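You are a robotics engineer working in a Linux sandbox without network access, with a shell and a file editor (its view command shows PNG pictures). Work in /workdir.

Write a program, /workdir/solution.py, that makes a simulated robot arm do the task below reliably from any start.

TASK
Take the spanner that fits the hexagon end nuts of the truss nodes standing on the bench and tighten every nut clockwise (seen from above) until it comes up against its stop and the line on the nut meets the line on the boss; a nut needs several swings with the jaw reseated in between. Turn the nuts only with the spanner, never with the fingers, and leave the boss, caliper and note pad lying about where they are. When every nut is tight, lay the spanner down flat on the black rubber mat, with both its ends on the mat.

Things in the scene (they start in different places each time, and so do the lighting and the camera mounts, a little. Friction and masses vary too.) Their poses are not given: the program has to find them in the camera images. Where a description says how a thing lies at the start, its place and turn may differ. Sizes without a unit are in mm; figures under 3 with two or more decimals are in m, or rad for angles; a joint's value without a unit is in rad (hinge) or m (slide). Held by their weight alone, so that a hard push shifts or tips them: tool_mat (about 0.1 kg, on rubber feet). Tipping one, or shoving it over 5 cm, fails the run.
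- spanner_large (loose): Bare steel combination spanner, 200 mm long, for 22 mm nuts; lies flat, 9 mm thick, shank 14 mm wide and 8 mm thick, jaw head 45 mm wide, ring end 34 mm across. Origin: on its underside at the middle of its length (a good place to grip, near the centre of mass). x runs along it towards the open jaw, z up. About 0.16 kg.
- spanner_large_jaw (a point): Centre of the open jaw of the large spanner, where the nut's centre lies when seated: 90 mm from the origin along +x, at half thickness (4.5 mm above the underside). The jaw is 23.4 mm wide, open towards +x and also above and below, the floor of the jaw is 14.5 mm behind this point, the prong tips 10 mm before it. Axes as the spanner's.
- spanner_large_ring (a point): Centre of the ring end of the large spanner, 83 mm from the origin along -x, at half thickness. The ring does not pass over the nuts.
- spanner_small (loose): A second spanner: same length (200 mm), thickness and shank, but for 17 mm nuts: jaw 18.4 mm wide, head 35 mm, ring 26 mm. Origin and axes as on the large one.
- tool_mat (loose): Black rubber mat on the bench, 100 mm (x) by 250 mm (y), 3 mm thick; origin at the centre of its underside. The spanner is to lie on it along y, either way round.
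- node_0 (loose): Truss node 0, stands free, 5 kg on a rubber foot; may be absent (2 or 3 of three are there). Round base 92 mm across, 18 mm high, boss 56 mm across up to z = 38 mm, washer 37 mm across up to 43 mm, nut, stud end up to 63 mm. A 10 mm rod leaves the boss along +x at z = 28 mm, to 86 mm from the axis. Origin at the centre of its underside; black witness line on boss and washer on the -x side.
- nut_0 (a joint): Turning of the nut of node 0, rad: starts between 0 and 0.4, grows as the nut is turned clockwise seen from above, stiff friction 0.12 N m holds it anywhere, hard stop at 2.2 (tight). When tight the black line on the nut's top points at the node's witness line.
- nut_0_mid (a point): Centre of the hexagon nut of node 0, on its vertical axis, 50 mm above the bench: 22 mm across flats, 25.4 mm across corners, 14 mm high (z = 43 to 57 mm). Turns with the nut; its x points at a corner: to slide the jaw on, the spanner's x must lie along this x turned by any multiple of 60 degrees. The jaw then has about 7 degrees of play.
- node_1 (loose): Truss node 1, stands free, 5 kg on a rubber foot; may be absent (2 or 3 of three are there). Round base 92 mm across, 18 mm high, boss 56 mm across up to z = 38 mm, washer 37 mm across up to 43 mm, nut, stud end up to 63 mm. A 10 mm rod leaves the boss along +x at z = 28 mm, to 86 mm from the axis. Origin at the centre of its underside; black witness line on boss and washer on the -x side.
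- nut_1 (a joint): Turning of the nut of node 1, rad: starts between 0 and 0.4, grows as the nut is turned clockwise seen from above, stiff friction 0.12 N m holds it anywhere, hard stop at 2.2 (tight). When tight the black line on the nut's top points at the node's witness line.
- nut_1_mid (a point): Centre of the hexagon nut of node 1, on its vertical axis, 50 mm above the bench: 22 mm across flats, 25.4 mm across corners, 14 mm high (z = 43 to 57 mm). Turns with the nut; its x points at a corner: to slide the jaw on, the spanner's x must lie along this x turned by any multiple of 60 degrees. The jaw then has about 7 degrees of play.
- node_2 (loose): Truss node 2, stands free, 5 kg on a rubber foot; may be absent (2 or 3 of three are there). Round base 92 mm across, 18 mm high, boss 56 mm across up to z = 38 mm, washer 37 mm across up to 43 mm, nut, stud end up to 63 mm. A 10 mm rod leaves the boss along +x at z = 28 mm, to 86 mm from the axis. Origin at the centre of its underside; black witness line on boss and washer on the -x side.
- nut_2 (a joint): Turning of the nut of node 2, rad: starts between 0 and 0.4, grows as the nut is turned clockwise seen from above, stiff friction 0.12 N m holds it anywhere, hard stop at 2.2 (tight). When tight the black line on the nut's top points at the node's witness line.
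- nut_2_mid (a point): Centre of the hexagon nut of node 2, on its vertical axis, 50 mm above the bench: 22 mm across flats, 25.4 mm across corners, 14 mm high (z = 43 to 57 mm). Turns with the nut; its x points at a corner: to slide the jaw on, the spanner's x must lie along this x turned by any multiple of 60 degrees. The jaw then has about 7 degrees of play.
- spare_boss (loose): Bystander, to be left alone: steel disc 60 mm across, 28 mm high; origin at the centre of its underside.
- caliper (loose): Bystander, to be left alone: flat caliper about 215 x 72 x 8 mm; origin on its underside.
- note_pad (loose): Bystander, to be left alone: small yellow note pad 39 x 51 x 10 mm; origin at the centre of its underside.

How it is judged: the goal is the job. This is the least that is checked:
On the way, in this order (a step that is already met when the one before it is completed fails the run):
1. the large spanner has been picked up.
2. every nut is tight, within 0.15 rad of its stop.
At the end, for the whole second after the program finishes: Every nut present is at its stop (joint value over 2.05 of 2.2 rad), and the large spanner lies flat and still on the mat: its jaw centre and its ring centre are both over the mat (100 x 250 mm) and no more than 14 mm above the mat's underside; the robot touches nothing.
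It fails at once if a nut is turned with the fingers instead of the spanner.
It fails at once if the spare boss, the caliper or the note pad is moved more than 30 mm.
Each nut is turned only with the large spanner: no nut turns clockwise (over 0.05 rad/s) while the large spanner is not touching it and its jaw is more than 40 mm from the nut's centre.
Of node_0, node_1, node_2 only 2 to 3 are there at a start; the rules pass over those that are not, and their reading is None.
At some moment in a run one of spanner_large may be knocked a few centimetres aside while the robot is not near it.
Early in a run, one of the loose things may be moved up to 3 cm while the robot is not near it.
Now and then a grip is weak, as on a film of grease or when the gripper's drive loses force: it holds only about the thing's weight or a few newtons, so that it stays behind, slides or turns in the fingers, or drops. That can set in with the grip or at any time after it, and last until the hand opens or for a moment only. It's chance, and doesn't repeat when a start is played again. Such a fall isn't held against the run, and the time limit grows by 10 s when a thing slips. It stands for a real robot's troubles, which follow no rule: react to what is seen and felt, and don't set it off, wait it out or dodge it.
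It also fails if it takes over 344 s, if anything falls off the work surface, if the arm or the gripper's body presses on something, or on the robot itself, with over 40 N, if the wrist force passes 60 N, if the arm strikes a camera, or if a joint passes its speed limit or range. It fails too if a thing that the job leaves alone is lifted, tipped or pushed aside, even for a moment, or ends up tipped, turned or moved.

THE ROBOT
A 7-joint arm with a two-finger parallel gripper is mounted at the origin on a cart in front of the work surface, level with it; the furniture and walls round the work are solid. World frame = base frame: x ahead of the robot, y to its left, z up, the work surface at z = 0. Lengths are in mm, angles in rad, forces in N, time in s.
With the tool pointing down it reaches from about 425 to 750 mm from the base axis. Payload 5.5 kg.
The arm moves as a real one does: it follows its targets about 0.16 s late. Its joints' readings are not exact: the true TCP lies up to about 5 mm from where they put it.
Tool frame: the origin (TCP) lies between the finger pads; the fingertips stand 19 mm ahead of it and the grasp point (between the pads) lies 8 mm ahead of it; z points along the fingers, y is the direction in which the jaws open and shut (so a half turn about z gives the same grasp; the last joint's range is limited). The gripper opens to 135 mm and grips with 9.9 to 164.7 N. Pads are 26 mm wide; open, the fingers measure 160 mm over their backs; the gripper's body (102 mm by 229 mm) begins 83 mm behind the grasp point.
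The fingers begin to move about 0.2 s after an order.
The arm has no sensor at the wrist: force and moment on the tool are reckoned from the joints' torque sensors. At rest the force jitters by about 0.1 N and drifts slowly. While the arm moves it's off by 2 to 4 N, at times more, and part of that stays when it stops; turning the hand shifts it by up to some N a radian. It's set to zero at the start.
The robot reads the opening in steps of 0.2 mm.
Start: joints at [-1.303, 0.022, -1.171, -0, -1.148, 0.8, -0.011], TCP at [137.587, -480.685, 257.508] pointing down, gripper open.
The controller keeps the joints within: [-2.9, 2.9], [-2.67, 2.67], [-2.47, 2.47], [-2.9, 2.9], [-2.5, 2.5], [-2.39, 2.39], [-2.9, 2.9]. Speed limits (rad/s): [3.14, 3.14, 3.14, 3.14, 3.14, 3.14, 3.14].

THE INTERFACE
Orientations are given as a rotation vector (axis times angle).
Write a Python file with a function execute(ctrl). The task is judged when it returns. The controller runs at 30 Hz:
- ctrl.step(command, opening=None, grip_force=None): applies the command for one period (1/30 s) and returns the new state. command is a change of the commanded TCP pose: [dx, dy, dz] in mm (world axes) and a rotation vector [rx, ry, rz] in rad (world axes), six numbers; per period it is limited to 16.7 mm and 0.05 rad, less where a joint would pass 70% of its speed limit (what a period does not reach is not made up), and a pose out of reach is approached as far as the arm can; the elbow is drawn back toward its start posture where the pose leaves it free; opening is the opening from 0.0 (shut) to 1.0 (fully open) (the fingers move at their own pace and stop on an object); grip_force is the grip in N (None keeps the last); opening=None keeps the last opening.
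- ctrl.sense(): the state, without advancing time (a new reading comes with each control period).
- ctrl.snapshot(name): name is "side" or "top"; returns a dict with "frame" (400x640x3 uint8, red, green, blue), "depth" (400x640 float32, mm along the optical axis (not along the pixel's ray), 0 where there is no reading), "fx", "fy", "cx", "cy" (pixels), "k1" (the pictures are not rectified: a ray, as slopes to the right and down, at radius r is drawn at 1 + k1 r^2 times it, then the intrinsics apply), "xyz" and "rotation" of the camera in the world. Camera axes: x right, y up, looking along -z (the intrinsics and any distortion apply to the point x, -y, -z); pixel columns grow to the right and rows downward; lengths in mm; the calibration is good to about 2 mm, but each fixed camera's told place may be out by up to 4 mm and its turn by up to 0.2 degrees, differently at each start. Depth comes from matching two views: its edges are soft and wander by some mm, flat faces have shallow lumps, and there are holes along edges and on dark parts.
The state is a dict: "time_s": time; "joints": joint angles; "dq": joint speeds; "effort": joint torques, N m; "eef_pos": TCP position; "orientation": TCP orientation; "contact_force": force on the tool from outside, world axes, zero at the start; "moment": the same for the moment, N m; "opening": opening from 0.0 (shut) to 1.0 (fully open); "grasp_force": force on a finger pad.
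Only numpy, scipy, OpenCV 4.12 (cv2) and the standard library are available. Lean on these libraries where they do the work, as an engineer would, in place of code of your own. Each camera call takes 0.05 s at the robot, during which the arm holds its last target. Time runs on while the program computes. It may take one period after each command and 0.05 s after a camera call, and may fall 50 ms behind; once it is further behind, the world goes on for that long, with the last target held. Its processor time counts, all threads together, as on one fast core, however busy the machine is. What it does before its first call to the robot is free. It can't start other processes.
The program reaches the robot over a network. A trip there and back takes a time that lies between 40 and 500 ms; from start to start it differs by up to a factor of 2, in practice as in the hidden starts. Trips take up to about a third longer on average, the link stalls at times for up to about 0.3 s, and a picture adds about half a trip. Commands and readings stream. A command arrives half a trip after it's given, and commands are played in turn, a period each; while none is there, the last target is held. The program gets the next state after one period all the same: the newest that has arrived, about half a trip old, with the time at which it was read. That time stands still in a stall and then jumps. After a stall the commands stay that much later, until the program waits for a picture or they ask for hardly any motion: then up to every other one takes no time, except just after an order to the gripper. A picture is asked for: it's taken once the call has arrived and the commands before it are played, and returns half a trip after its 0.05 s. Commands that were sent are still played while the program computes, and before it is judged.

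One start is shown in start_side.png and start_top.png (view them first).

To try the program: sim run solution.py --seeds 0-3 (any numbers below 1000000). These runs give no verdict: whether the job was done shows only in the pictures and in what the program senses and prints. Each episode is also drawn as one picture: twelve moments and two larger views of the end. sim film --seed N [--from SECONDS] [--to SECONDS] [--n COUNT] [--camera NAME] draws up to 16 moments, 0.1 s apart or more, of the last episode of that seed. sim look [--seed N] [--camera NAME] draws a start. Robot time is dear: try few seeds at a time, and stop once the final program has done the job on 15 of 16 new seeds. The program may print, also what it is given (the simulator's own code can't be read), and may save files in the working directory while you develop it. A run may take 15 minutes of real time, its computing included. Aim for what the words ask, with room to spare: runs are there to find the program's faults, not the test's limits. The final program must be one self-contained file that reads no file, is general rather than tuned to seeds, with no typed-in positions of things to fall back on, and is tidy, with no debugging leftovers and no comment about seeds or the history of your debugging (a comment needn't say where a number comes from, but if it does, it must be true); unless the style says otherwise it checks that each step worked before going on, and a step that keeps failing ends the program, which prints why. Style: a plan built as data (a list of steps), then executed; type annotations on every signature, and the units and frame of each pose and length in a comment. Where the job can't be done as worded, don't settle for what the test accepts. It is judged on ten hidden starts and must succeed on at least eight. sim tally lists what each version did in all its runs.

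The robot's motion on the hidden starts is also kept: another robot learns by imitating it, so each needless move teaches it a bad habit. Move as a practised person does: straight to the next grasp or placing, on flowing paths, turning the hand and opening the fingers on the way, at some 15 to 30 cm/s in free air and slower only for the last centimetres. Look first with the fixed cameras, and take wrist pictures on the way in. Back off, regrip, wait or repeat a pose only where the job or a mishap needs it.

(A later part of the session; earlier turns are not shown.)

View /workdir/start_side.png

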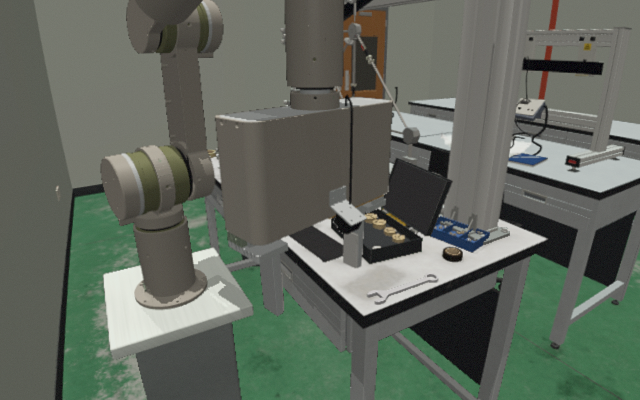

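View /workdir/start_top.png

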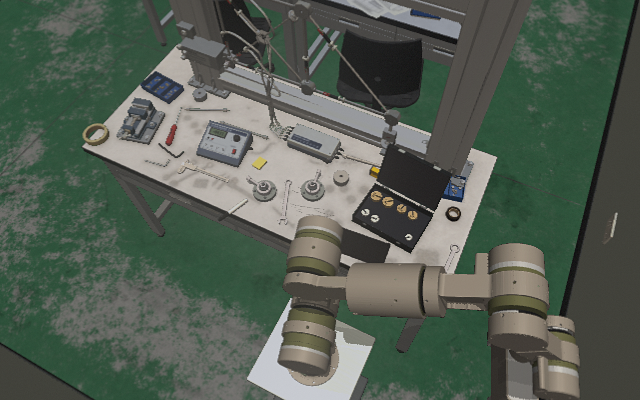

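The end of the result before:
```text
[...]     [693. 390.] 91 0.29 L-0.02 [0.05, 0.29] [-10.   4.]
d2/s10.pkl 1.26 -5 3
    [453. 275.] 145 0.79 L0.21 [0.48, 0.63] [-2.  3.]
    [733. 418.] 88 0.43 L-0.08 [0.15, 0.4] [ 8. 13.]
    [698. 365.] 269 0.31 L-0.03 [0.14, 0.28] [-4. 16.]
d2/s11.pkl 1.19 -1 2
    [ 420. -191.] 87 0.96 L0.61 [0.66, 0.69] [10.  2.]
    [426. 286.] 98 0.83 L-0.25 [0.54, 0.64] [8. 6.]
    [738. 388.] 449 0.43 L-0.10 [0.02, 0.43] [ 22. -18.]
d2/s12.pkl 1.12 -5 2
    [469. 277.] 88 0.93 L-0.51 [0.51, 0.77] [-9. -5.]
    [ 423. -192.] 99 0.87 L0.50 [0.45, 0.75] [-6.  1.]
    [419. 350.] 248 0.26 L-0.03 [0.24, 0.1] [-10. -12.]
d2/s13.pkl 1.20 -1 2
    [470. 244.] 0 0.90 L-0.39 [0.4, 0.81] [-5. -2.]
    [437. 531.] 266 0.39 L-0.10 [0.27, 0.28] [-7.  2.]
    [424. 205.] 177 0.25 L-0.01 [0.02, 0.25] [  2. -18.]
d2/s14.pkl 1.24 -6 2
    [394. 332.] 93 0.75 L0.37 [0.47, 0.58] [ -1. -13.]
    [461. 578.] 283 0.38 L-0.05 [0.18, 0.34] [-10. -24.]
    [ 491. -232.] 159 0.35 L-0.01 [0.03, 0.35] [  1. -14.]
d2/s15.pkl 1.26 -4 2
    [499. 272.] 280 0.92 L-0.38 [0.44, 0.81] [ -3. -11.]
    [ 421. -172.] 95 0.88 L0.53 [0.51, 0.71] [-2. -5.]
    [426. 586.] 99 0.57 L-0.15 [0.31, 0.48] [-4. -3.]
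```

```bash
cd /workdir; cat > t4.py <<'E'
from tv import *
for s in (7,5):
  d=pickle.load(open('d3/s%02d.pkl'%s,'rb'))
  for c in d['look']:
    v=View(c); de=v.detail(30,True); print()
    for b in find_bars(v,de,10): print(b.xy.round(),round(np.degrees(b.heading),1),[round(slide(v,de,sh,replace(b,heading=b.heading+f),(55,12)).score,2) for sh in (LARGE,SMALL) for f in (0,np.pi)])
E
python3 t4.py
```

```text

[757. 192.] 95.2 [0.16, 0.17, 0.24, 0.22]
[364. 372.] 88.3 [0.15, 0.16, 0.15, 0.17]
[424. 558.] 87.0 [0.11, 0.08, 0.16, 0.14]
[ 394. -144.] 98.0 [0.07, 0.07, 0.09, 0.09]
[730. 552.] 80.2 [0.14, 0.1, 0.13, 0.07]
[559. 393.] 24.6 [0.06, 0.07, 0.06, 0.08]
[631. 120.] 11.9 [0.06, 0.08, 0.07, 0.09]
[ 427. -147.] 94.0 [0.24, 0.31, 0.32, 0.23]
[415. 447.] 75.2 [0.07, 0.06, 0.07, 0.05]
[358. 324.] 79.0 [0.08, 0.07, 0.09, 0.09]

[697. 387.] 89.6 [0.28, 0.27, 0.37, 0.3]
[475. 363.] 132.0 [0.09, 0.13, 0.08, 0.11]
[ 415. -177.] 92.3 [0.45, 0.32, 0.79, 0.41]
[ 400. -192.] 92.5 [0.16, 0.12, 0.2, 0.22]
[355. 360.] 89.5 [0.2, 0.16, 0.22, 0.21]
[349. 432.] 98.5 [0.08, 0.07, 0.08, 0.09]
[742. 234.] 87.4 [0.08, 0.11, 0.09, 0.11]
[520. 360.] 50.9 [0.08, 0.07, 0.07, 0.06]
[547. 222.] 47.7 [0.11, 0.12, 0.1, 0.11]
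[706. 483.] 67.4 [0.13, 0.12, 0.13, 0.11]

[751. 183.] 96.8 [0.18, 0.17, 0.28, 0.21]
[520. 261.] 95.1 [0.08, 0.07, 0.09, 0.09]
[430. 330.] 117.3 [0.12, 0.11, 0.13, 0.08]
[505. 381.] 152.9 [0.09, 0.06, 0.11, 0.09]
[463. 573.] 105.9 [0.11, 0.07, 0.12, 0.11]
[730. 567.] 83.1 [0.11, 0.09, 0.12, 0.1]
[589. 234.] 37.7 [0.1, 0.09, 0.1, 0.11]
[445. 504.] 81.6 [0.14, 0.14, 0.12, 0.16]
[397. 369.] 128.3 [0.07, 0.07, 0.07, 0.08]
[ 382. -159.] 102.8 [0.07, 0.07, 0.07, 0.08]

[472. 402.] 161.3 [0.13, 0.16, 0.16, 0.16]
[451. 381.] 122.5 [0.31, 0.21, 0.24, 0.16]
[424. 324.] 119.7 [0.17, 0.14, 0.22, 0.2]
[511. 294.] 118.8 [0.13, 0.14, 0.1, 0.07]
[ 415. -204.] 97.0 [0.41, 0.28, 0.76, 0.4]
[457. 471.] 74.6 [0.07, 0.05, 0.07, 0.08]
[469. 582.] 106.2 [0.34, 0.28, 0.45, 0.41]
[760. 639.] 67.8 [0.06, 0.05, 0.04, 0.04]
[577. 228.] 36.1 [0.12, 0.13, 0.14, 0.14]
[670. 231.] 57.4 [0.18, 0.16, 0.19, 0.15]
```

```bash
cd /workdir; python3 - <<'E'
s=open('parts/b_vision.py').read()
s=s.replace('''        energy = cv2.blur(cv2.blur(level, (39, 1)) ** 2, (1, 7)) / (cv2.blur(level ** 2, (39, 7)) + 3e-4)
''','''        straight = cv2.GaussianBlur(cv2.blur(level, (39, 1)) ** 2, (1, 11), 0, sigmaY=2.5)
        energy = straight / (cv2.blur(level ** 2, (39, 11)) + 1.5e-3)
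''').replace("(best > 0.15)","(best > 0.05)").replace("(55, 12)","(55, 15)")
s=s.replace('''        poses = options[name, flip]
''','''        poses = options[name, flip]
''').replace('''    for place in places[:4]:
        options = {}
''','''    for place in places[:3]:
        options = {}
''')
s=s.replace('''            worse, better = sorted(ends, key=lambda p: p.score)
''','''            worse, better = sorted(ends, key=lambda p: p.score)
            better = fit(view, detail, LARGE, better, (6, 6), 0.03, 2) if False else better
''') if 0 else s
s=s.replace("(20, 18), 0.025, 1)","(20, 18), 0.025, 2)")
open('parts/b_vision.py','w').write(s)
E
export OMP_NUM_THREADS=1 OPENBLAS_NUM_THREADS=1; python3 t3.py d3 | awk '{printf "%s%s", (/^d/?"\n":""), $0}' | sed 's/  */ /g'; python3 t3.py d2| awk '{printf "%s%s", (/^d/?"\n":""), $0}' | sed 's/  */ /g'
```

```text

d3/s00.pkl 1.45 -9 2 [486. 293.] 264 0.97 L0.56 [0.55, 0.8] [-9. -5.] [ 414. -192.] 93 0.85 L-0.45 [0.38, 0.76] [-7. -4.] [623. 462.] 298 0.36 L-0.04 [0.11, 0.34] [ -2. -26.]
d3/s01.pkl 1.38 -13 3 [519. 387.] 274 0.87 L-0.44 [0.55, 0.68] [ 4. -14.] [ 421. -196.] 99 0.81 L0.39 [0.32, 0.75] [ 3. -9.] [752. 184.] 97 0.36 L-0.04 [0.32, 0.16] [10. 23.]
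d3/s02.pkl 1.44 -2 2 [407. 363.] 93 0.91 L0.47 [0.58, 0.71] [-4. 6.] [ 501. -236.] 156 0.78 L-0.35 [0.02, 0.78] [-5. 6.] [465. 622.] 96 0.48 L-0.11 [0.12, 0.47] [ 1. -25.]
d3/s03.pkl 1.44 -7 3 [373. 342.] 272 0.93 L-0.52 [0.53, 0.76] [-0. -7.] [ 457. -233.] 191 0.65 L0.23 [0.02, 0.65] [-1. 3.] [755. 175.] 98 0.38 L-0.04 [0.29, 0.25] [16. 22.]
d3/s04.pkl 1.41 -5 2 [428. 292.] 123 1.00 L0.38 [0.57, 0.82] [ 2. -2.] [ 419. -191.] 81 0.91 L-0.59 [0.4, 0.82] [ 4. -4.] [748. 176.] 97 0.38 L-0.06 [0.31, 0.21] [16. 11.]
d3/s05.pkl 1.47 -8 2 [445. 355.] 119 0.96 L0.31 [0.52, 0.81] [1. 8.] [ 415. -191.] 97 0.81 L-0.46 [0.28, 0.76] [3. 2.] [469. 638.] 106 0.59 L-0.13 [0.2, 0.56] [ 6. -13.]
d3/s06.pkl 1.41 -6 2 [433. 333.] 95 0.98 L0.56 [0.69, 0.7] [3. 3.] [ 445. -190.] 306 0.80 L-0.41 [0.27, 0.75] [2. 3.] [476. 576.] 105 0.60 L-0.15 [0.26, 0.54] [-2. 18.]
d3/s07.pkl 1.39 -6 3 [380. 367.] 268 0.94 L0.55 [0.6, 0.72] [-6. -3.] [ 416. -188.] 92 0.89 L-0.52 [0.37, 0.81] [-6. -1.] [695. 396.] 89 0.37 L-0.06 [0.05, 0.37] [-3. 8.]
d3/s08.pkl 1.33 -5 2 [450. 271.] 306 0.98 L0.41 [0.58, 0.79] [ -0. -10.] [ 418. -200.] 92 0.85 L-0.52 [0.33, 0.79] [ 2. -6.] [477. 548.] 98 0.58 L-0.12 [0.28, 0.51] [-4. -1.]
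d3/s09.pkl 1.37 -7 2 [406. 355.] 98 1.04 L-0.70 [0.69, 0.78] [-12. 0.] [ 412. -119.] 80 0.92 L0.55 [0.47, 0.79] [-11. -1.] [694. 400.] 90 0.34 L-0.05 [0.05, 0.34] [-8. 15.]
d3/s10.pkl 1.38 -6 3 [453. 275.] 145 0.78 L0.20 [0.47, 0.62] [-2. 3.] [ 430. -150.] 87 0.63 L-0.25 [0.33, 0.54] [-1. 4.] [734. 408.] 87 0.44 L-0.09 [0.19, 0.4] [11. 0.]
d3/s11.pkl 1.38 -1 2 [427. 285.] 98 0.89 L-0.33 [0.62, 0.63] [9. 6.] [ 419. -191.] 87 0.83 L0.44 [0.44, 0.7] [10. 3.] [434. 594.] 109 0.67 L-0.15 [0.35, 0.57] [ 3. 22.]
d3/s12.pkl 1.32 -7 2 [469. 277.] 88 0.96 L-0.63 [0.57, 0.78] [-9. -3.] [ 423. -192.] 99 0.85 L0.48 [0.33, 0.78] [-6. -1.] [759. 177.] 98 0.38 L-0.04 [0.29, 0.24] [12. 22.]
d3/s13.pkl 1.39 -6 2 [469. 244.] 0 0.98 L-0.53 [0.54, 0.82] [-6. -1.] [ 433. -191.] 85 0.86 L0.53 [0.39, 0.77] [-5. -0.] [493. 243.] 359 0.55 L-0.07 [0.2, 0.51] [-0. -1.]
d3/s14.pkl 1.22 -4 2 [394. 332.] 93 0.78 L0.41 [0.51, 0.58] [ -1. -13.] [694. 383.] 270 0.45 L-0.09 [0.22, 0.39] [ -3. -16.] [ 490. -230.] 158 0.40 L-0.12 [0.02, 0.4] [-26. -10.]
d3/s15.pkl 1.36 -6 2 [499. 272.] 280 0.99 L-0.53 [0.59, 0.8] [ -3. -10.] [ 421. -172.] 95 0.91 L0.53 [0.4, 0.82] [-2. -6.] [426. 585.] 99 0.57 L-0.15 [0.31, 0.47] [-4. -4.]
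d2/s00.pkl 1.38 -9 2 [486. 293.] 264 0.97 L0.55 [0.54, 0.8] [-9. -5.] [348. 518.] 157 0.39 L-0.03 [0.25, 0.3] [-8. -4.] [623. 462.] 299 0.35 L-0.04 [0.12, 0.33] [ -1. -26.]
d2/s01.pkl 1.39 -13 3 [ 421. -196.] 99 0.88 L0.49 [0.46, 0.75] [ 4. -8.] [519. 388.] 274 0.86 L-0.44 [0.56, 0.65] [ 4. -13.] [365. 508.] 161 0.37 L-0.02 [0.18, 0.33] [-17. -8.]
d2/s02.pkl 1.38 -2 2 [407. 363.] 93 0.90 L0.45 [0.57, 0.7] [-4. 6.] [ 501. -236.] 156 0.79 L-0.36 [0.11, 0.79] [-1. 6.] [464. 627.] 96 0.48 L-0.11 [0.12, 0.46] [-1. -8.]
d2/s03.pkl 1.38 -7 2 [373. 342.] 272 0.93 L-0.51 [0.52, 0.76] [-0. -7.] [ 453. -234.] 11 0.47 L-0.11 [0.02, 0.47] [-21. -3.] [579. 417.] 202 0.23 L-0.01 [0.09, 0.21] [-20. 1.]
d2/s04.pkl 1.40 -6 2 [ 419. -191.] 81 1.02 L-0.78 [0.6, 0.83] [ 4. -3.] [428. 292.] 123 0.98 L0.36 [0.54, 0.82] [ 2. -2.] [350. 517.] 341 0.40 L-0.02 [0.24, 0.33] [ 0. -0.]
d2/s05.pkl 1.39 -2 2 [444. 355.] 119 0.98 L0.33 [0.54, 0.82] [1. 8.] [ 415. -191.] 97 0.82 L-0.50 [0.44, 0.69] [3. 3.] [469. 638.] 106 0.59 L-0.12 [0.19, 0.56] [ 6. -13.]
d2/s06.pkl 1.38 -6 1 [433. 333.] 95 0.96 L0.51 [0.67, 0.69] [3. 3.] [ 445. -190.] 306 0.79 L-0.41 [0.25, 0.75] [2. 2.] [476. 576.] 105 0.60 L-0.16 [0.27, 0.54] [-2. 18.]
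d2/s07.pkl 1.42 -3 2 [380. 367.] 268 0.94 L0.55 [0.6, 0.72] [-6. -4.] [ 416. -188.] 92 0.90 L-0.60 [0.53, 0.73] [-6. 0.] [695. 397.] 90 0.33 L-0.04 [0.05, 0.33] [-4. 32.]
d2/s08.pkl 1.47 -5 2 [450. 271.] 306 0.95 L0.34 [0.53, 0.79] [ -0. -10.] [477. 548.] 98 0.59 L-0.13 [0.29, 0.52] [0. 3.] [728. 380.] 268 0.43 L-0.05 [0.01, 0.43] [-14. 13.]
d2/s09.pkl 1.36 -7 2 [406. 354.] 98 1.04 L-0.70 [0.68, 0.78] [-12. 0.] [ 412. -119.] 80 1.03 L0.77 [0.64, 0.81] [-10. -1.] [693. 409.] 86 0.29 L-0.02 [0.05, 0.29] [-9. 23.]
d2/s10.pkl 1.49 -5 3 [453. 275.] 145 0.79 L0.22 [0.48, 0.63] [-2. 3.] [734. 413.] 87 0.46 L-0.10 [0.15, 0.43] [8. 9.] [424. 491.] 170 0.30 L-0.02 [0.1, 0.28] [ 21. -17.]
d2/s11.pkl 1.49 -1 2 [ 420. -191.] 87 0.95 L0.61 [0.66, 0.69] [10. 2.] [426. 286.] 98 0.83 L-0.25 [0.54, 0.64] [8. 7.] [434. 594.] 109 0.65 L-0.13 [0.35, 0.55] [ 3. 22.]
d2/s12.pkl 1.39 -5 2 [469. 277.] 88 0.93 L-0.51 [0.51, 0.77] [-9. -5.] [ 423. -192.] 99 0.87 L0.51 [0.45, 0.75] [-6. 1.] [351. 519.] 336 0.39 L-0.00 [0.21, 0.33] [-9. -3.]
d2/s13.pkl 1.44 -1 2 [469. 244.] 0 0.92 L-0.41 [0.42, 0.82] [-6. -2.] [494. 243.] 359 0.54 L-0.05 [0.17, 0.51] [ 2. -2.] [362. 519.] 156 0.39 L-0.00 [0.25, 0.3] [ 1. -2.]
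d2/s14.pkl 1.42 -6 2 [394. 332.] 93 0.74 L0.36 [0.46, 0.58] [ -1. -13.] [460. 578.] 283 0.40 L-0.06 [0.2, 0.35] [-10. -26.] [350. 512.] 157 0.37 L-0.02 [0.17, 0.33] [ -0. -16.]
d2/s15.pkl 1.31 -4 2 [499. 272.] 280 0.91 L-0.37 [0.44, 0.8] [ -2. -11.] [ 421. -172.] 95 0.88 L0.53 [0.51, 0.71] [-2. -5.] [426. 585.] 99 0.56 L-0.14 [0.3, 0.47] [-4. -4.]
```

```bash
cd /workdir; cat > expbase.py <<'E'
import pickle,time
class A:
    def __init__(s,ctrl):
        s.c=ctrl; s.s=ctrl.sense(); s.p=s.s['eef_pos'].copy(); s.r=Rotation.from_rotvec(s.s['orientation'])
        s.y=np.arctan2(*s.r.as_matrix()[1::-1,0]); s.log=[]; s.op=None; s.gf=None; s.tag=''
    def to(s,p,y):
        r=Rotation.from_euler('z',y)*Rotation.from_euler('x',np.pi)
        s.s=s.c.step(np.r_[p-s.p,(r*s.r.inv()).as_rotvec()],s.op,s.gf); s.p=np.array(p,float); s.r=r; s.y=y
        s.log.append((s.p,y,s.s,s.tag))
    def go(s,p,y,T):
        p0,y0=s.p,s.y; n=int(T*30)
        for i in range(1,n+1):
            t=i/n; a=t**3*(10-15*t+6*t*t); s.to(p0+(np.array(p)-p0)*a,y0+(y-y0)*a)
    def wait(s,T):
        for i in range(int(T*30)): s.to(s.p,s.y)
    def F(s,n=5): return np.mean([np.r_[l[2]['contact_force'],l[2]['moment']] for l in s.log[-n:]],0)
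E
cat > exp2.py <<'E'
def execute(ctrl):
    a=A(ctrl); pics=[]
    try:
        h=np.radians(95.3); sp=np.array([431.5,331.5]); a.op=.37
        a.go([380,-100,220],3.2,2); a.go([*sp,90],h+np.pi,2.5); a.wait(.3)
        pics.append((ctrl.snapshot('top'),ctrl.snapshot('side'),a.p,a.y))
        a.go([*sp,30],a.y,.8); a.wait(.5); f0=a.F(); a.tag='down'
        while a.F(2)[2]-f0[2]<8 and a.p[2]>8: a.to(a.p-(0,0,6/30),a.y)
        a.wait(1); z0=a.s['eef_pos'][2]; print('touch',z0,a.p[2],a.F()-f0)
        a.go([*sp,z0+1.5],a.y,.3); a.tag='close'; a.op=0; a.gf=40; a.wait(1.5); print(a.s['opening']*135,a.s['grasp_force'],a.F()-f0)
        a.tag='lift'; a.go([*sp,110],a.y,1); a.wait(.5); print(a.F()-f0)
        pics.append((ctrl.snapshot('top'),ctrl.snapshot('side'),a.p,a.y))
        N=np.array([582.5,275.5]); h=np.radians(-165+180+60)-0.2
        a.go([*(N-130*unit(h)),110],h+np.pi,1.5); z=z0+1.5+45.5
        a.go([*(N-130*unit(h)),z],a.y,1); a.wait(.5)
        pics.append((ctrl.snapshot('top'),ctrl.snapshot('side'),a.p,a.y))
        a.wait(.3);f0=a.F(); a.tag='in'
        while np.linalg.norm((a.F(2)-f0)[:2])<10 and (N-a.p[:2])@unit(h)>75: a.to(a.p+np.r_[unit(h)*6/30,0],a.y)
        a.wait(1.5); print(turned(a.s['eef_pos'][:2]-N,-h),a.F()-f0)
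        pics.append((ctrl.snapshot('top'),ctrl.snapshot('side'),a.p,a.y))
        a.tag='lat'; p=a.p.copy(); n=np.r_[unit(h+np.pi/2),0]
        a.go(p+2*n,a.y,1); a.wait(.7); a.go(p-2*n,a.y,1.5); a.wait(.7); a.go(p,a.y,1); a.wait(.5)
        a.tag='out'; a.go(p-np.r_[30*unit(h),0],a.y,1); a.wait(.5)
    finally: pickle.dump((a.log,pics),open('logs/e2.pkl','wb'))
E
cat parts/a_head.py expbase.py exp2.py > run.py; sim run run.py --seeds 6
cat > pl.py <<'E'
import pickle,numpy as np,sys
from plot import plot
from scipy.spatial.transform import Rotation as R
def show(log,t0=0,t1=1e9,fn='pics/p.png'):
    log=[l for l in log if t0<=l[2]['time_s']<=t1]
    S=[l[2] for l in log]; g=lambda k:np.array([s[k] for s in S])
    M=R.from_rotvec(g('orientation')).as_matrix(); y=np.unwrap(np.arctan2(M[:,1,0],M[:,0,0])); yc=np.array([l[1] for l in log]); y+=np.round((yc[0]-y[0])/2/np.pi)*2*np.pi
    h=y-np.pi; loc=lambda v:np.c_[v[:,0]*np.cos(h)+v[:,1]*np.sin(h),-v[:,0]*np.sin(h)+v[:,1]*np.cos(h),v[:,2]]
    P=np.array([l[0] for l in log]); u=np.c_[np.cos(h),np.sin(h),0*h]; uc=-np.c_[np.cos(yc),np.sin(yc),0*h]
    J=g('eef_pos')+90*u; Jc=P+90*uc; J0=np.median(J,0)
    plot(g('time_s'),[('jaw meas(rgb)/cmd local',np.clip(np.c_[loc(J-J0),loc(Jc-J0)],-15,15)),('cmd-meas local',np.clip(loc(Jc-J),-6,6)),('yaw',np.degrees(np.c_[h,yc-np.pi])),('F local',loc(g('contact_force'))),('M local',loc(g('moment'))),('open',np.clip(g('opening')*135,0,20)),('gf',g('grasp_force'))],fn)
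    last=None
    for l in log:
        if l[3]!=last: print('%s@%.1f'%(l[3],l[2]['time_s']),end=' '); last=l[3]
if __name__=='__main__':
    show(pickle.load(open(sys.argv[1],'rb'))[0],*map(float,sys.argv[2:]))
E
python3 pl.py logs/e2.pkl 6
```

View /workdir/pics/p.png

```text
seed 6: ran (33.38 s)
  peaks (forces smoothed over 0.04 s; joint_speed as a share of its limit): {'wrist_N': 39.55, 'joint_speed': 0.32}
  printed:
    touch 16.72151877918571 13.600000000000058 [-3.73420085 -4.41403225 29.31821801 -1.17307904  1.94118683  0.11917153]
    13.645827167801123 46.748017741701915 [-12.72792879  -2.8313932   23.42518419  -0.73502291   3.35380711
       0.25790383]
    [ 0.07780966 -1.10156057 -5.80168967 -0.55851709 -0.61427719  0.14881094]
    [-98.92261163   1.80013058] [-8.81712259 -0.56367398 -0.44242706 -0.07945578  2.04512425  0.99915804]
seed 6 drawn, picture: /workdir/pics/film_50_6.png
1 run
@6.0 down@6.5 close@10.5 lift@12.0 in@17.8 lat@25.1 out@30.5
```

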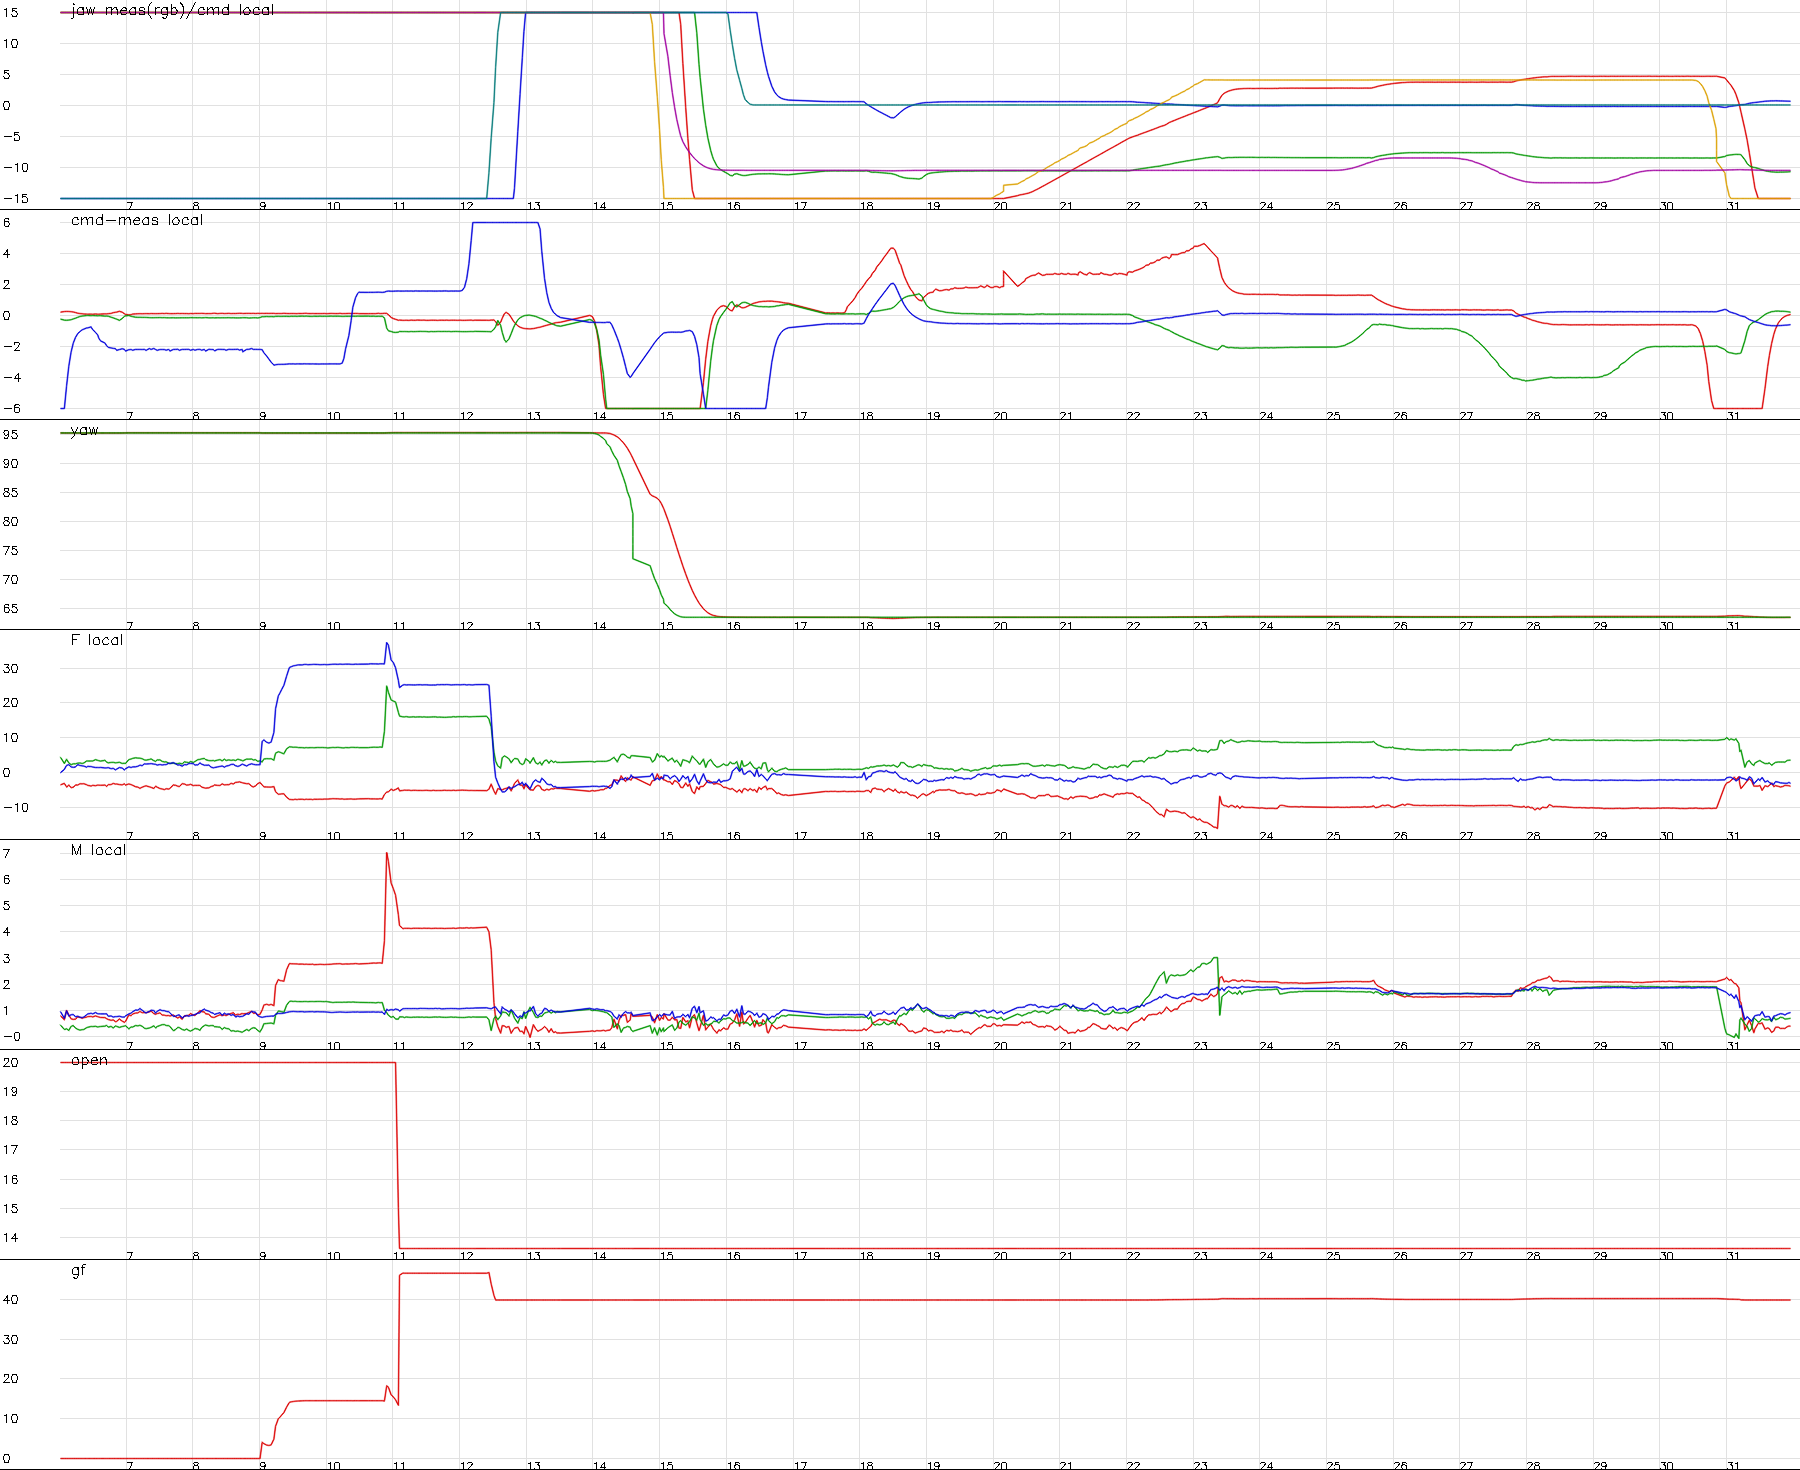

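```bash
cd /workdir; python3 - <<'E'
import pickle,numpy as np,cv2
from plot import plot
log,pics=pickle.load(open('logs/e2.pkl','rb'))
log=[l for l in log if l[2]['time_s']>6]
S=[l[2] for l in log]; g=lambda k:np.array([s[k] for s in S])
e=g('effort'); e-=np.median(e,0)
plot(g('time_s'),[('eff 1,2,3',e[:,:3]),('eff 4 5 6 7',e[:,3:]),('dq123',np.clip(g('dq')[:,:3],-.03,.03)),('dq4567',np.clip(g('dq')[:,3:],-.03,.03)),('gf',np.clip(g('grasp_force'),39.5,41)),('z',np.clip(g('eef_pos')[:,2],15,20))])
cv2.imwrite('pics/a.png',np.vstack([np.hstack([cv2.resize(p[0]['frame'][130:260,220:380],None,fx=3.5,fy=3.5,interpolation=cv2.INTER_CUBIC),cv2.resize(p[1]['frame'][130:260,220:400],None,fx=3.5,fy=3.5,interpolation=cv2.INTER_CUBIC)]) for p in pics])[...,::-1])
E
```

View /workdir/pics/p.png

View /workdir/pics/a.png

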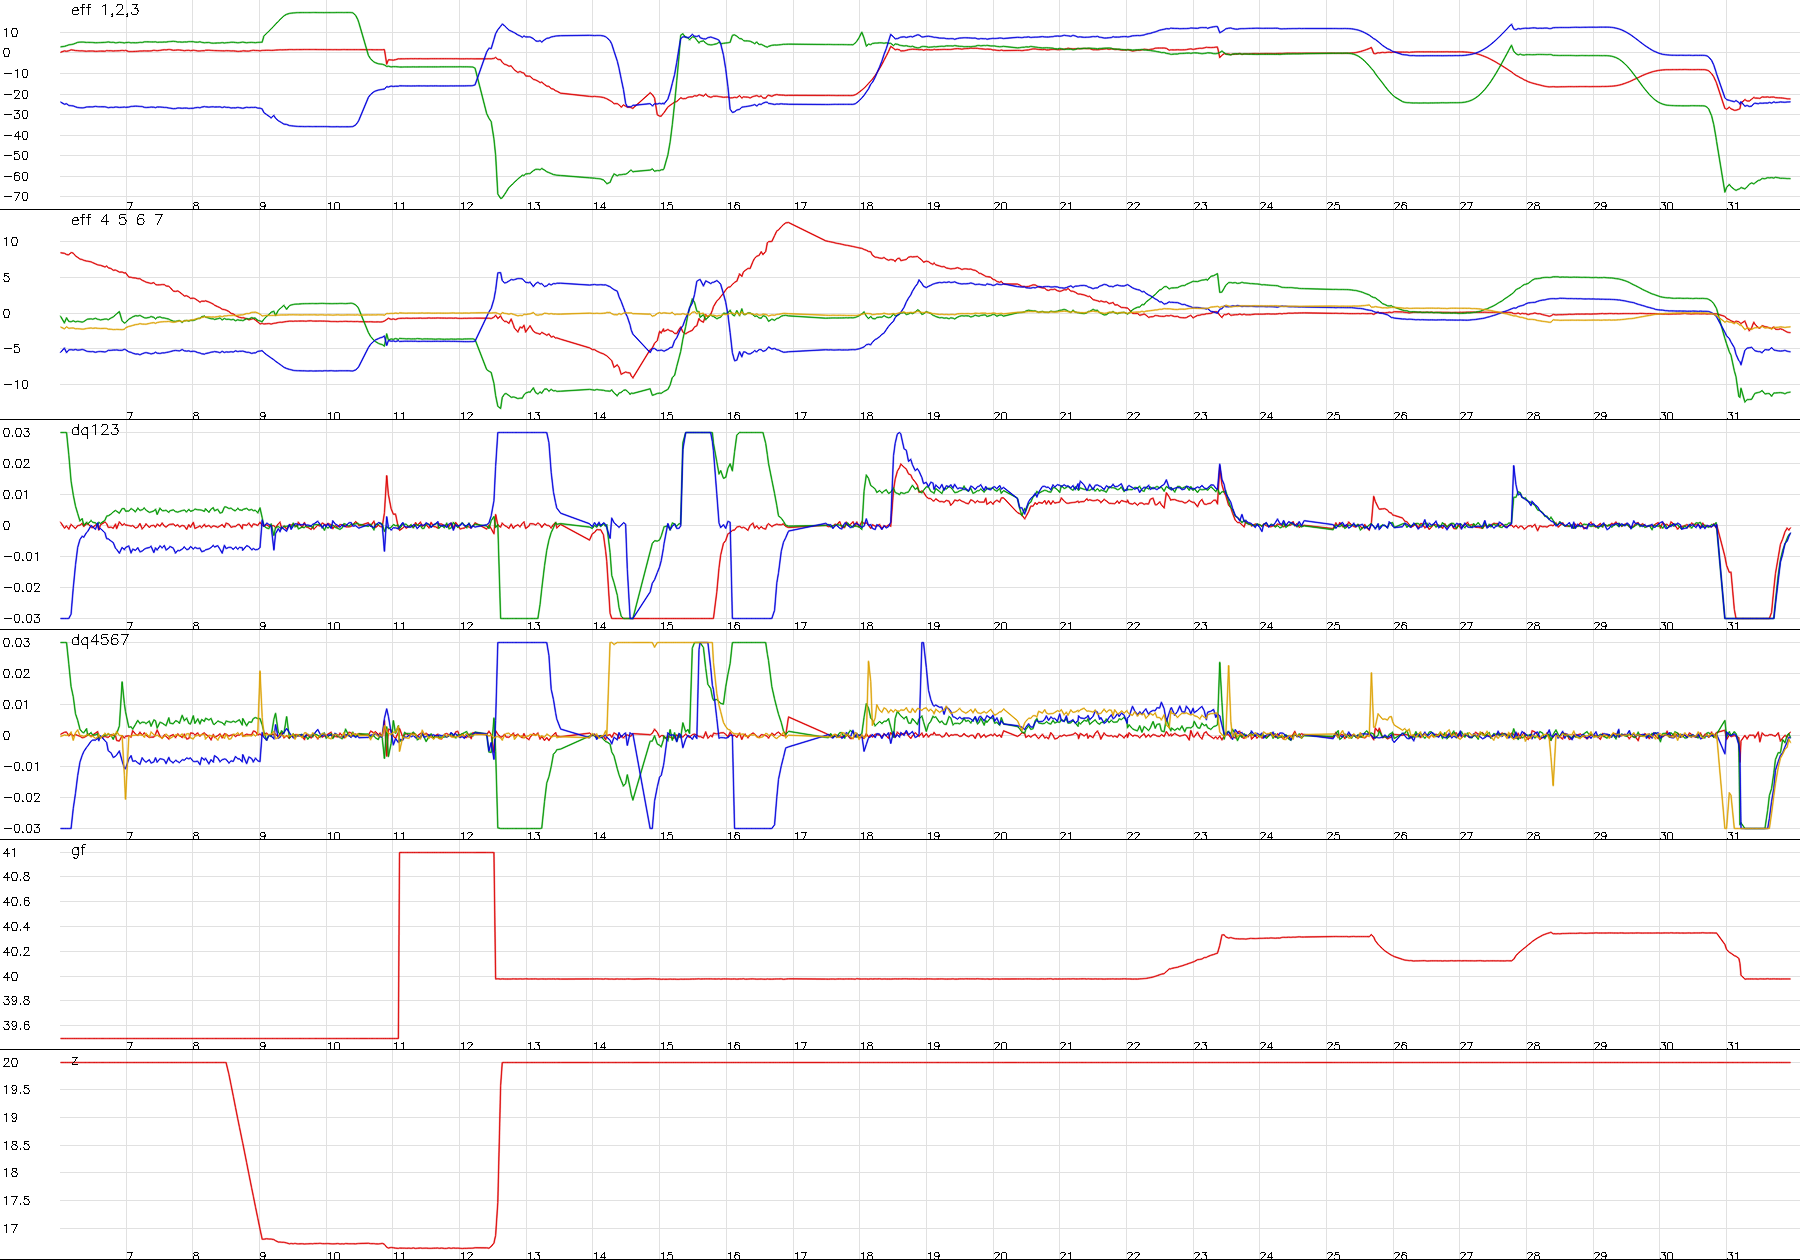

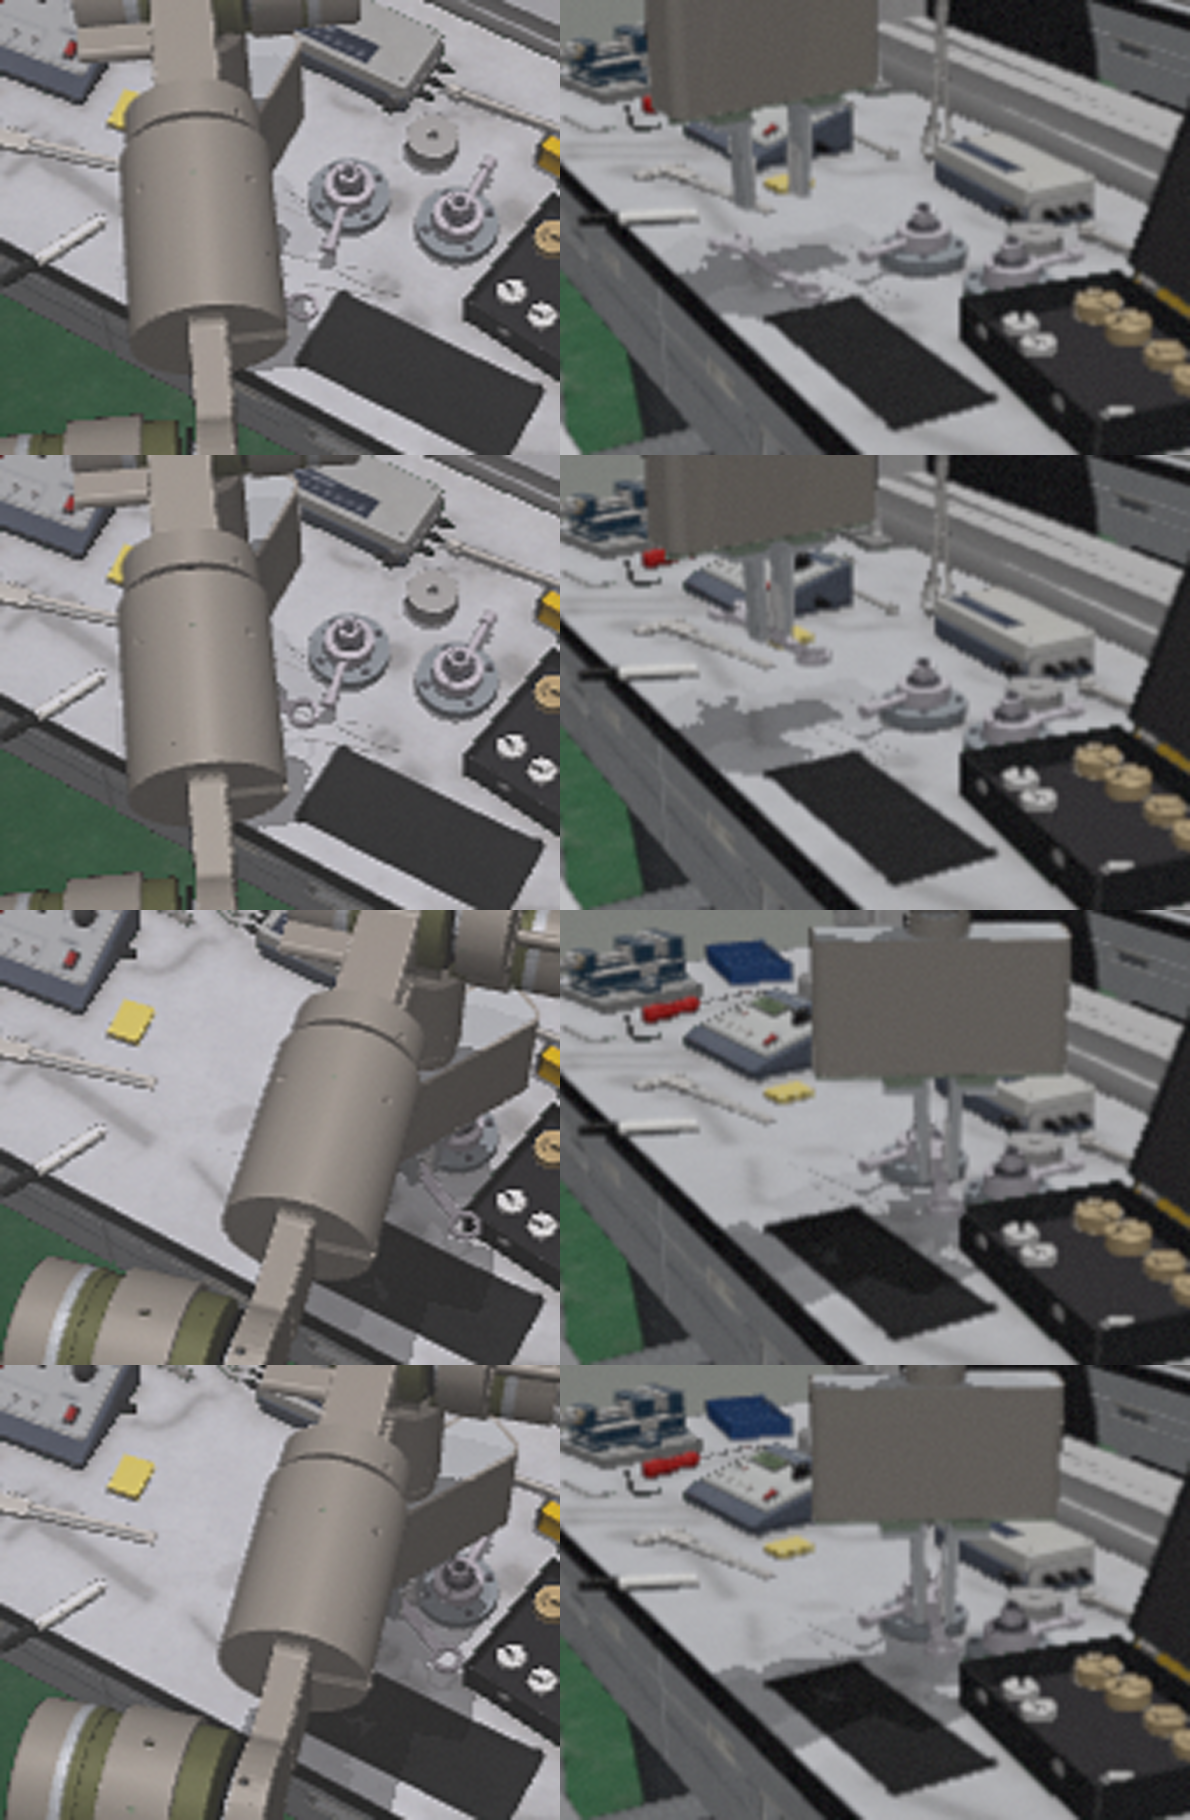

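```bash
cd /workdir; cat > exp3.py <<'E'
def execute(ctrl):
    a=A(ctrl); pics=[]
    try:
        h=np.radians(95.3); sp=np.array([431.5,331.5]); a.op=.37
        a.go([380,-100,220],3.2,2); a.go([*sp,90],h+np.pi,2.5)
        a.go([*sp,26],a.y,.8); a.wait(.3); a.tag='down'
        while a.s['grasp_force']<.3 and a.p[2]>8: a.to(np.r_[sp,max(a.p[2]-5/30,a.s['eef_pos'][2]-2.5)],a.y)
        z0=a.s['eef_pos'][2]; print('touch',z0,a.p[2]); a.tag='up'
        a.go([*sp,z0+2],a.y,.1); a.wait(.3); a.tag='close'; a.op=0; a.gf=18; a.wait(1.2); print(a.s['opening']*135,a.s['grasp_force'],a.s['eef_pos'])
        a.tag='lift'; a.go([*sp,110],a.y,1)
        N=np.array([582.5,275.5]); h=np.radians(-165+180+60)-0.2
        a.go([*(N-130*unit(h)),110],h+np.pi,1.5); z=z0+47.5
        a.go([*(N-130*unit(h)),z],a.y,1); a.wait(.5)
        f0=a.F(); a.tag='in'
        while np.linalg.norm((a.F(2)-f0)[:2])<14 and (N-a.p[:2])@unit(h)>75: a.to(a.p+np.r_[unit(h)*5/30,0],a.y)
        a.wait(1); print(turned(a.s['eef_pos'][:2]-N,-h),a.F()-f0)
        C=a.s['eef_pos'][:2]+88.5*unit(h); a.tag='swing'; o0=a.s['opening']; h0=h
        while h>h0-2.45 and (a.s['opening']-o0)*135<2.5 and np.linalg.norm((a.F(2)-f0)[:2])<30:
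            h-=.25/30; a.to(np.r_[C-88.5*unit(h),z],h+np.pi)
        a.wait(1); print(np.degrees(h),np.degrees(h0))
        a.tag='back'
        for i in range(20): h+=.2/30; a.to(np.r_[C-88.5*unit(h),z],h+np.pi)
        a.tag='out'; a.go(a.p-np.r_[40*unit(h),0],a.y,1); a.wait(.5)
        a.go([380,-100,220],3.2,2); pics.append((ctrl.snapshot('top'),ctrl.snapshot('side'),a.p,a.y))
    finally: pickle.dump((a.log,pics),open('logs/e3.pkl','wb'))
E
cat parts/a_head.py expbase.py exp3.py > run.py; sim run run.py --seeds 6
python3 - <<'E'
s=open('pl.py').read()
s=s.replace("('M local',loc(g('moment')))","('Mz, Mnut, eff7',np.c_[g('moment')[:,2],g('moment')[:,2]-.09*loc(g('contact_force'))[:,1],g('effort')[:,6]])").replace("np.clip(g('opening')*135,0,20)","np.clip(g('opening')*135,12,20)")
open('pl.py','w').write(s)
E
python3 pl.py logs/e3.pkl 5 32
```

View /workdir/pics/p.png

```text
seed 6: ran (42.25 s)
  peaks (forces smoothed over 0.04 s; joint_speed as a share of its limit): {'wrist_N': 7.21, 'joint_speed': 0.65}
  printed:
    touch 16.812860471528246 14.833333333333268
    13.843592778928675 4.1305359452962875 [431.59861811 331.51803208  17.65971814]
    [-7.49711994e+01  5.10649116e-02] [-1.70011277 -1.7811087  -0.44233339 -0.34765214  0.21660901  0.41373894]
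    -77.31128053894362 63.54084409738354
seed 6 drawn, picture: /workdir/pics/film_51_6.png
1 run
@5.0 down@5.6 up@7.8 close@8.2 lift@9.4 in@13.4 swing@25.4
```

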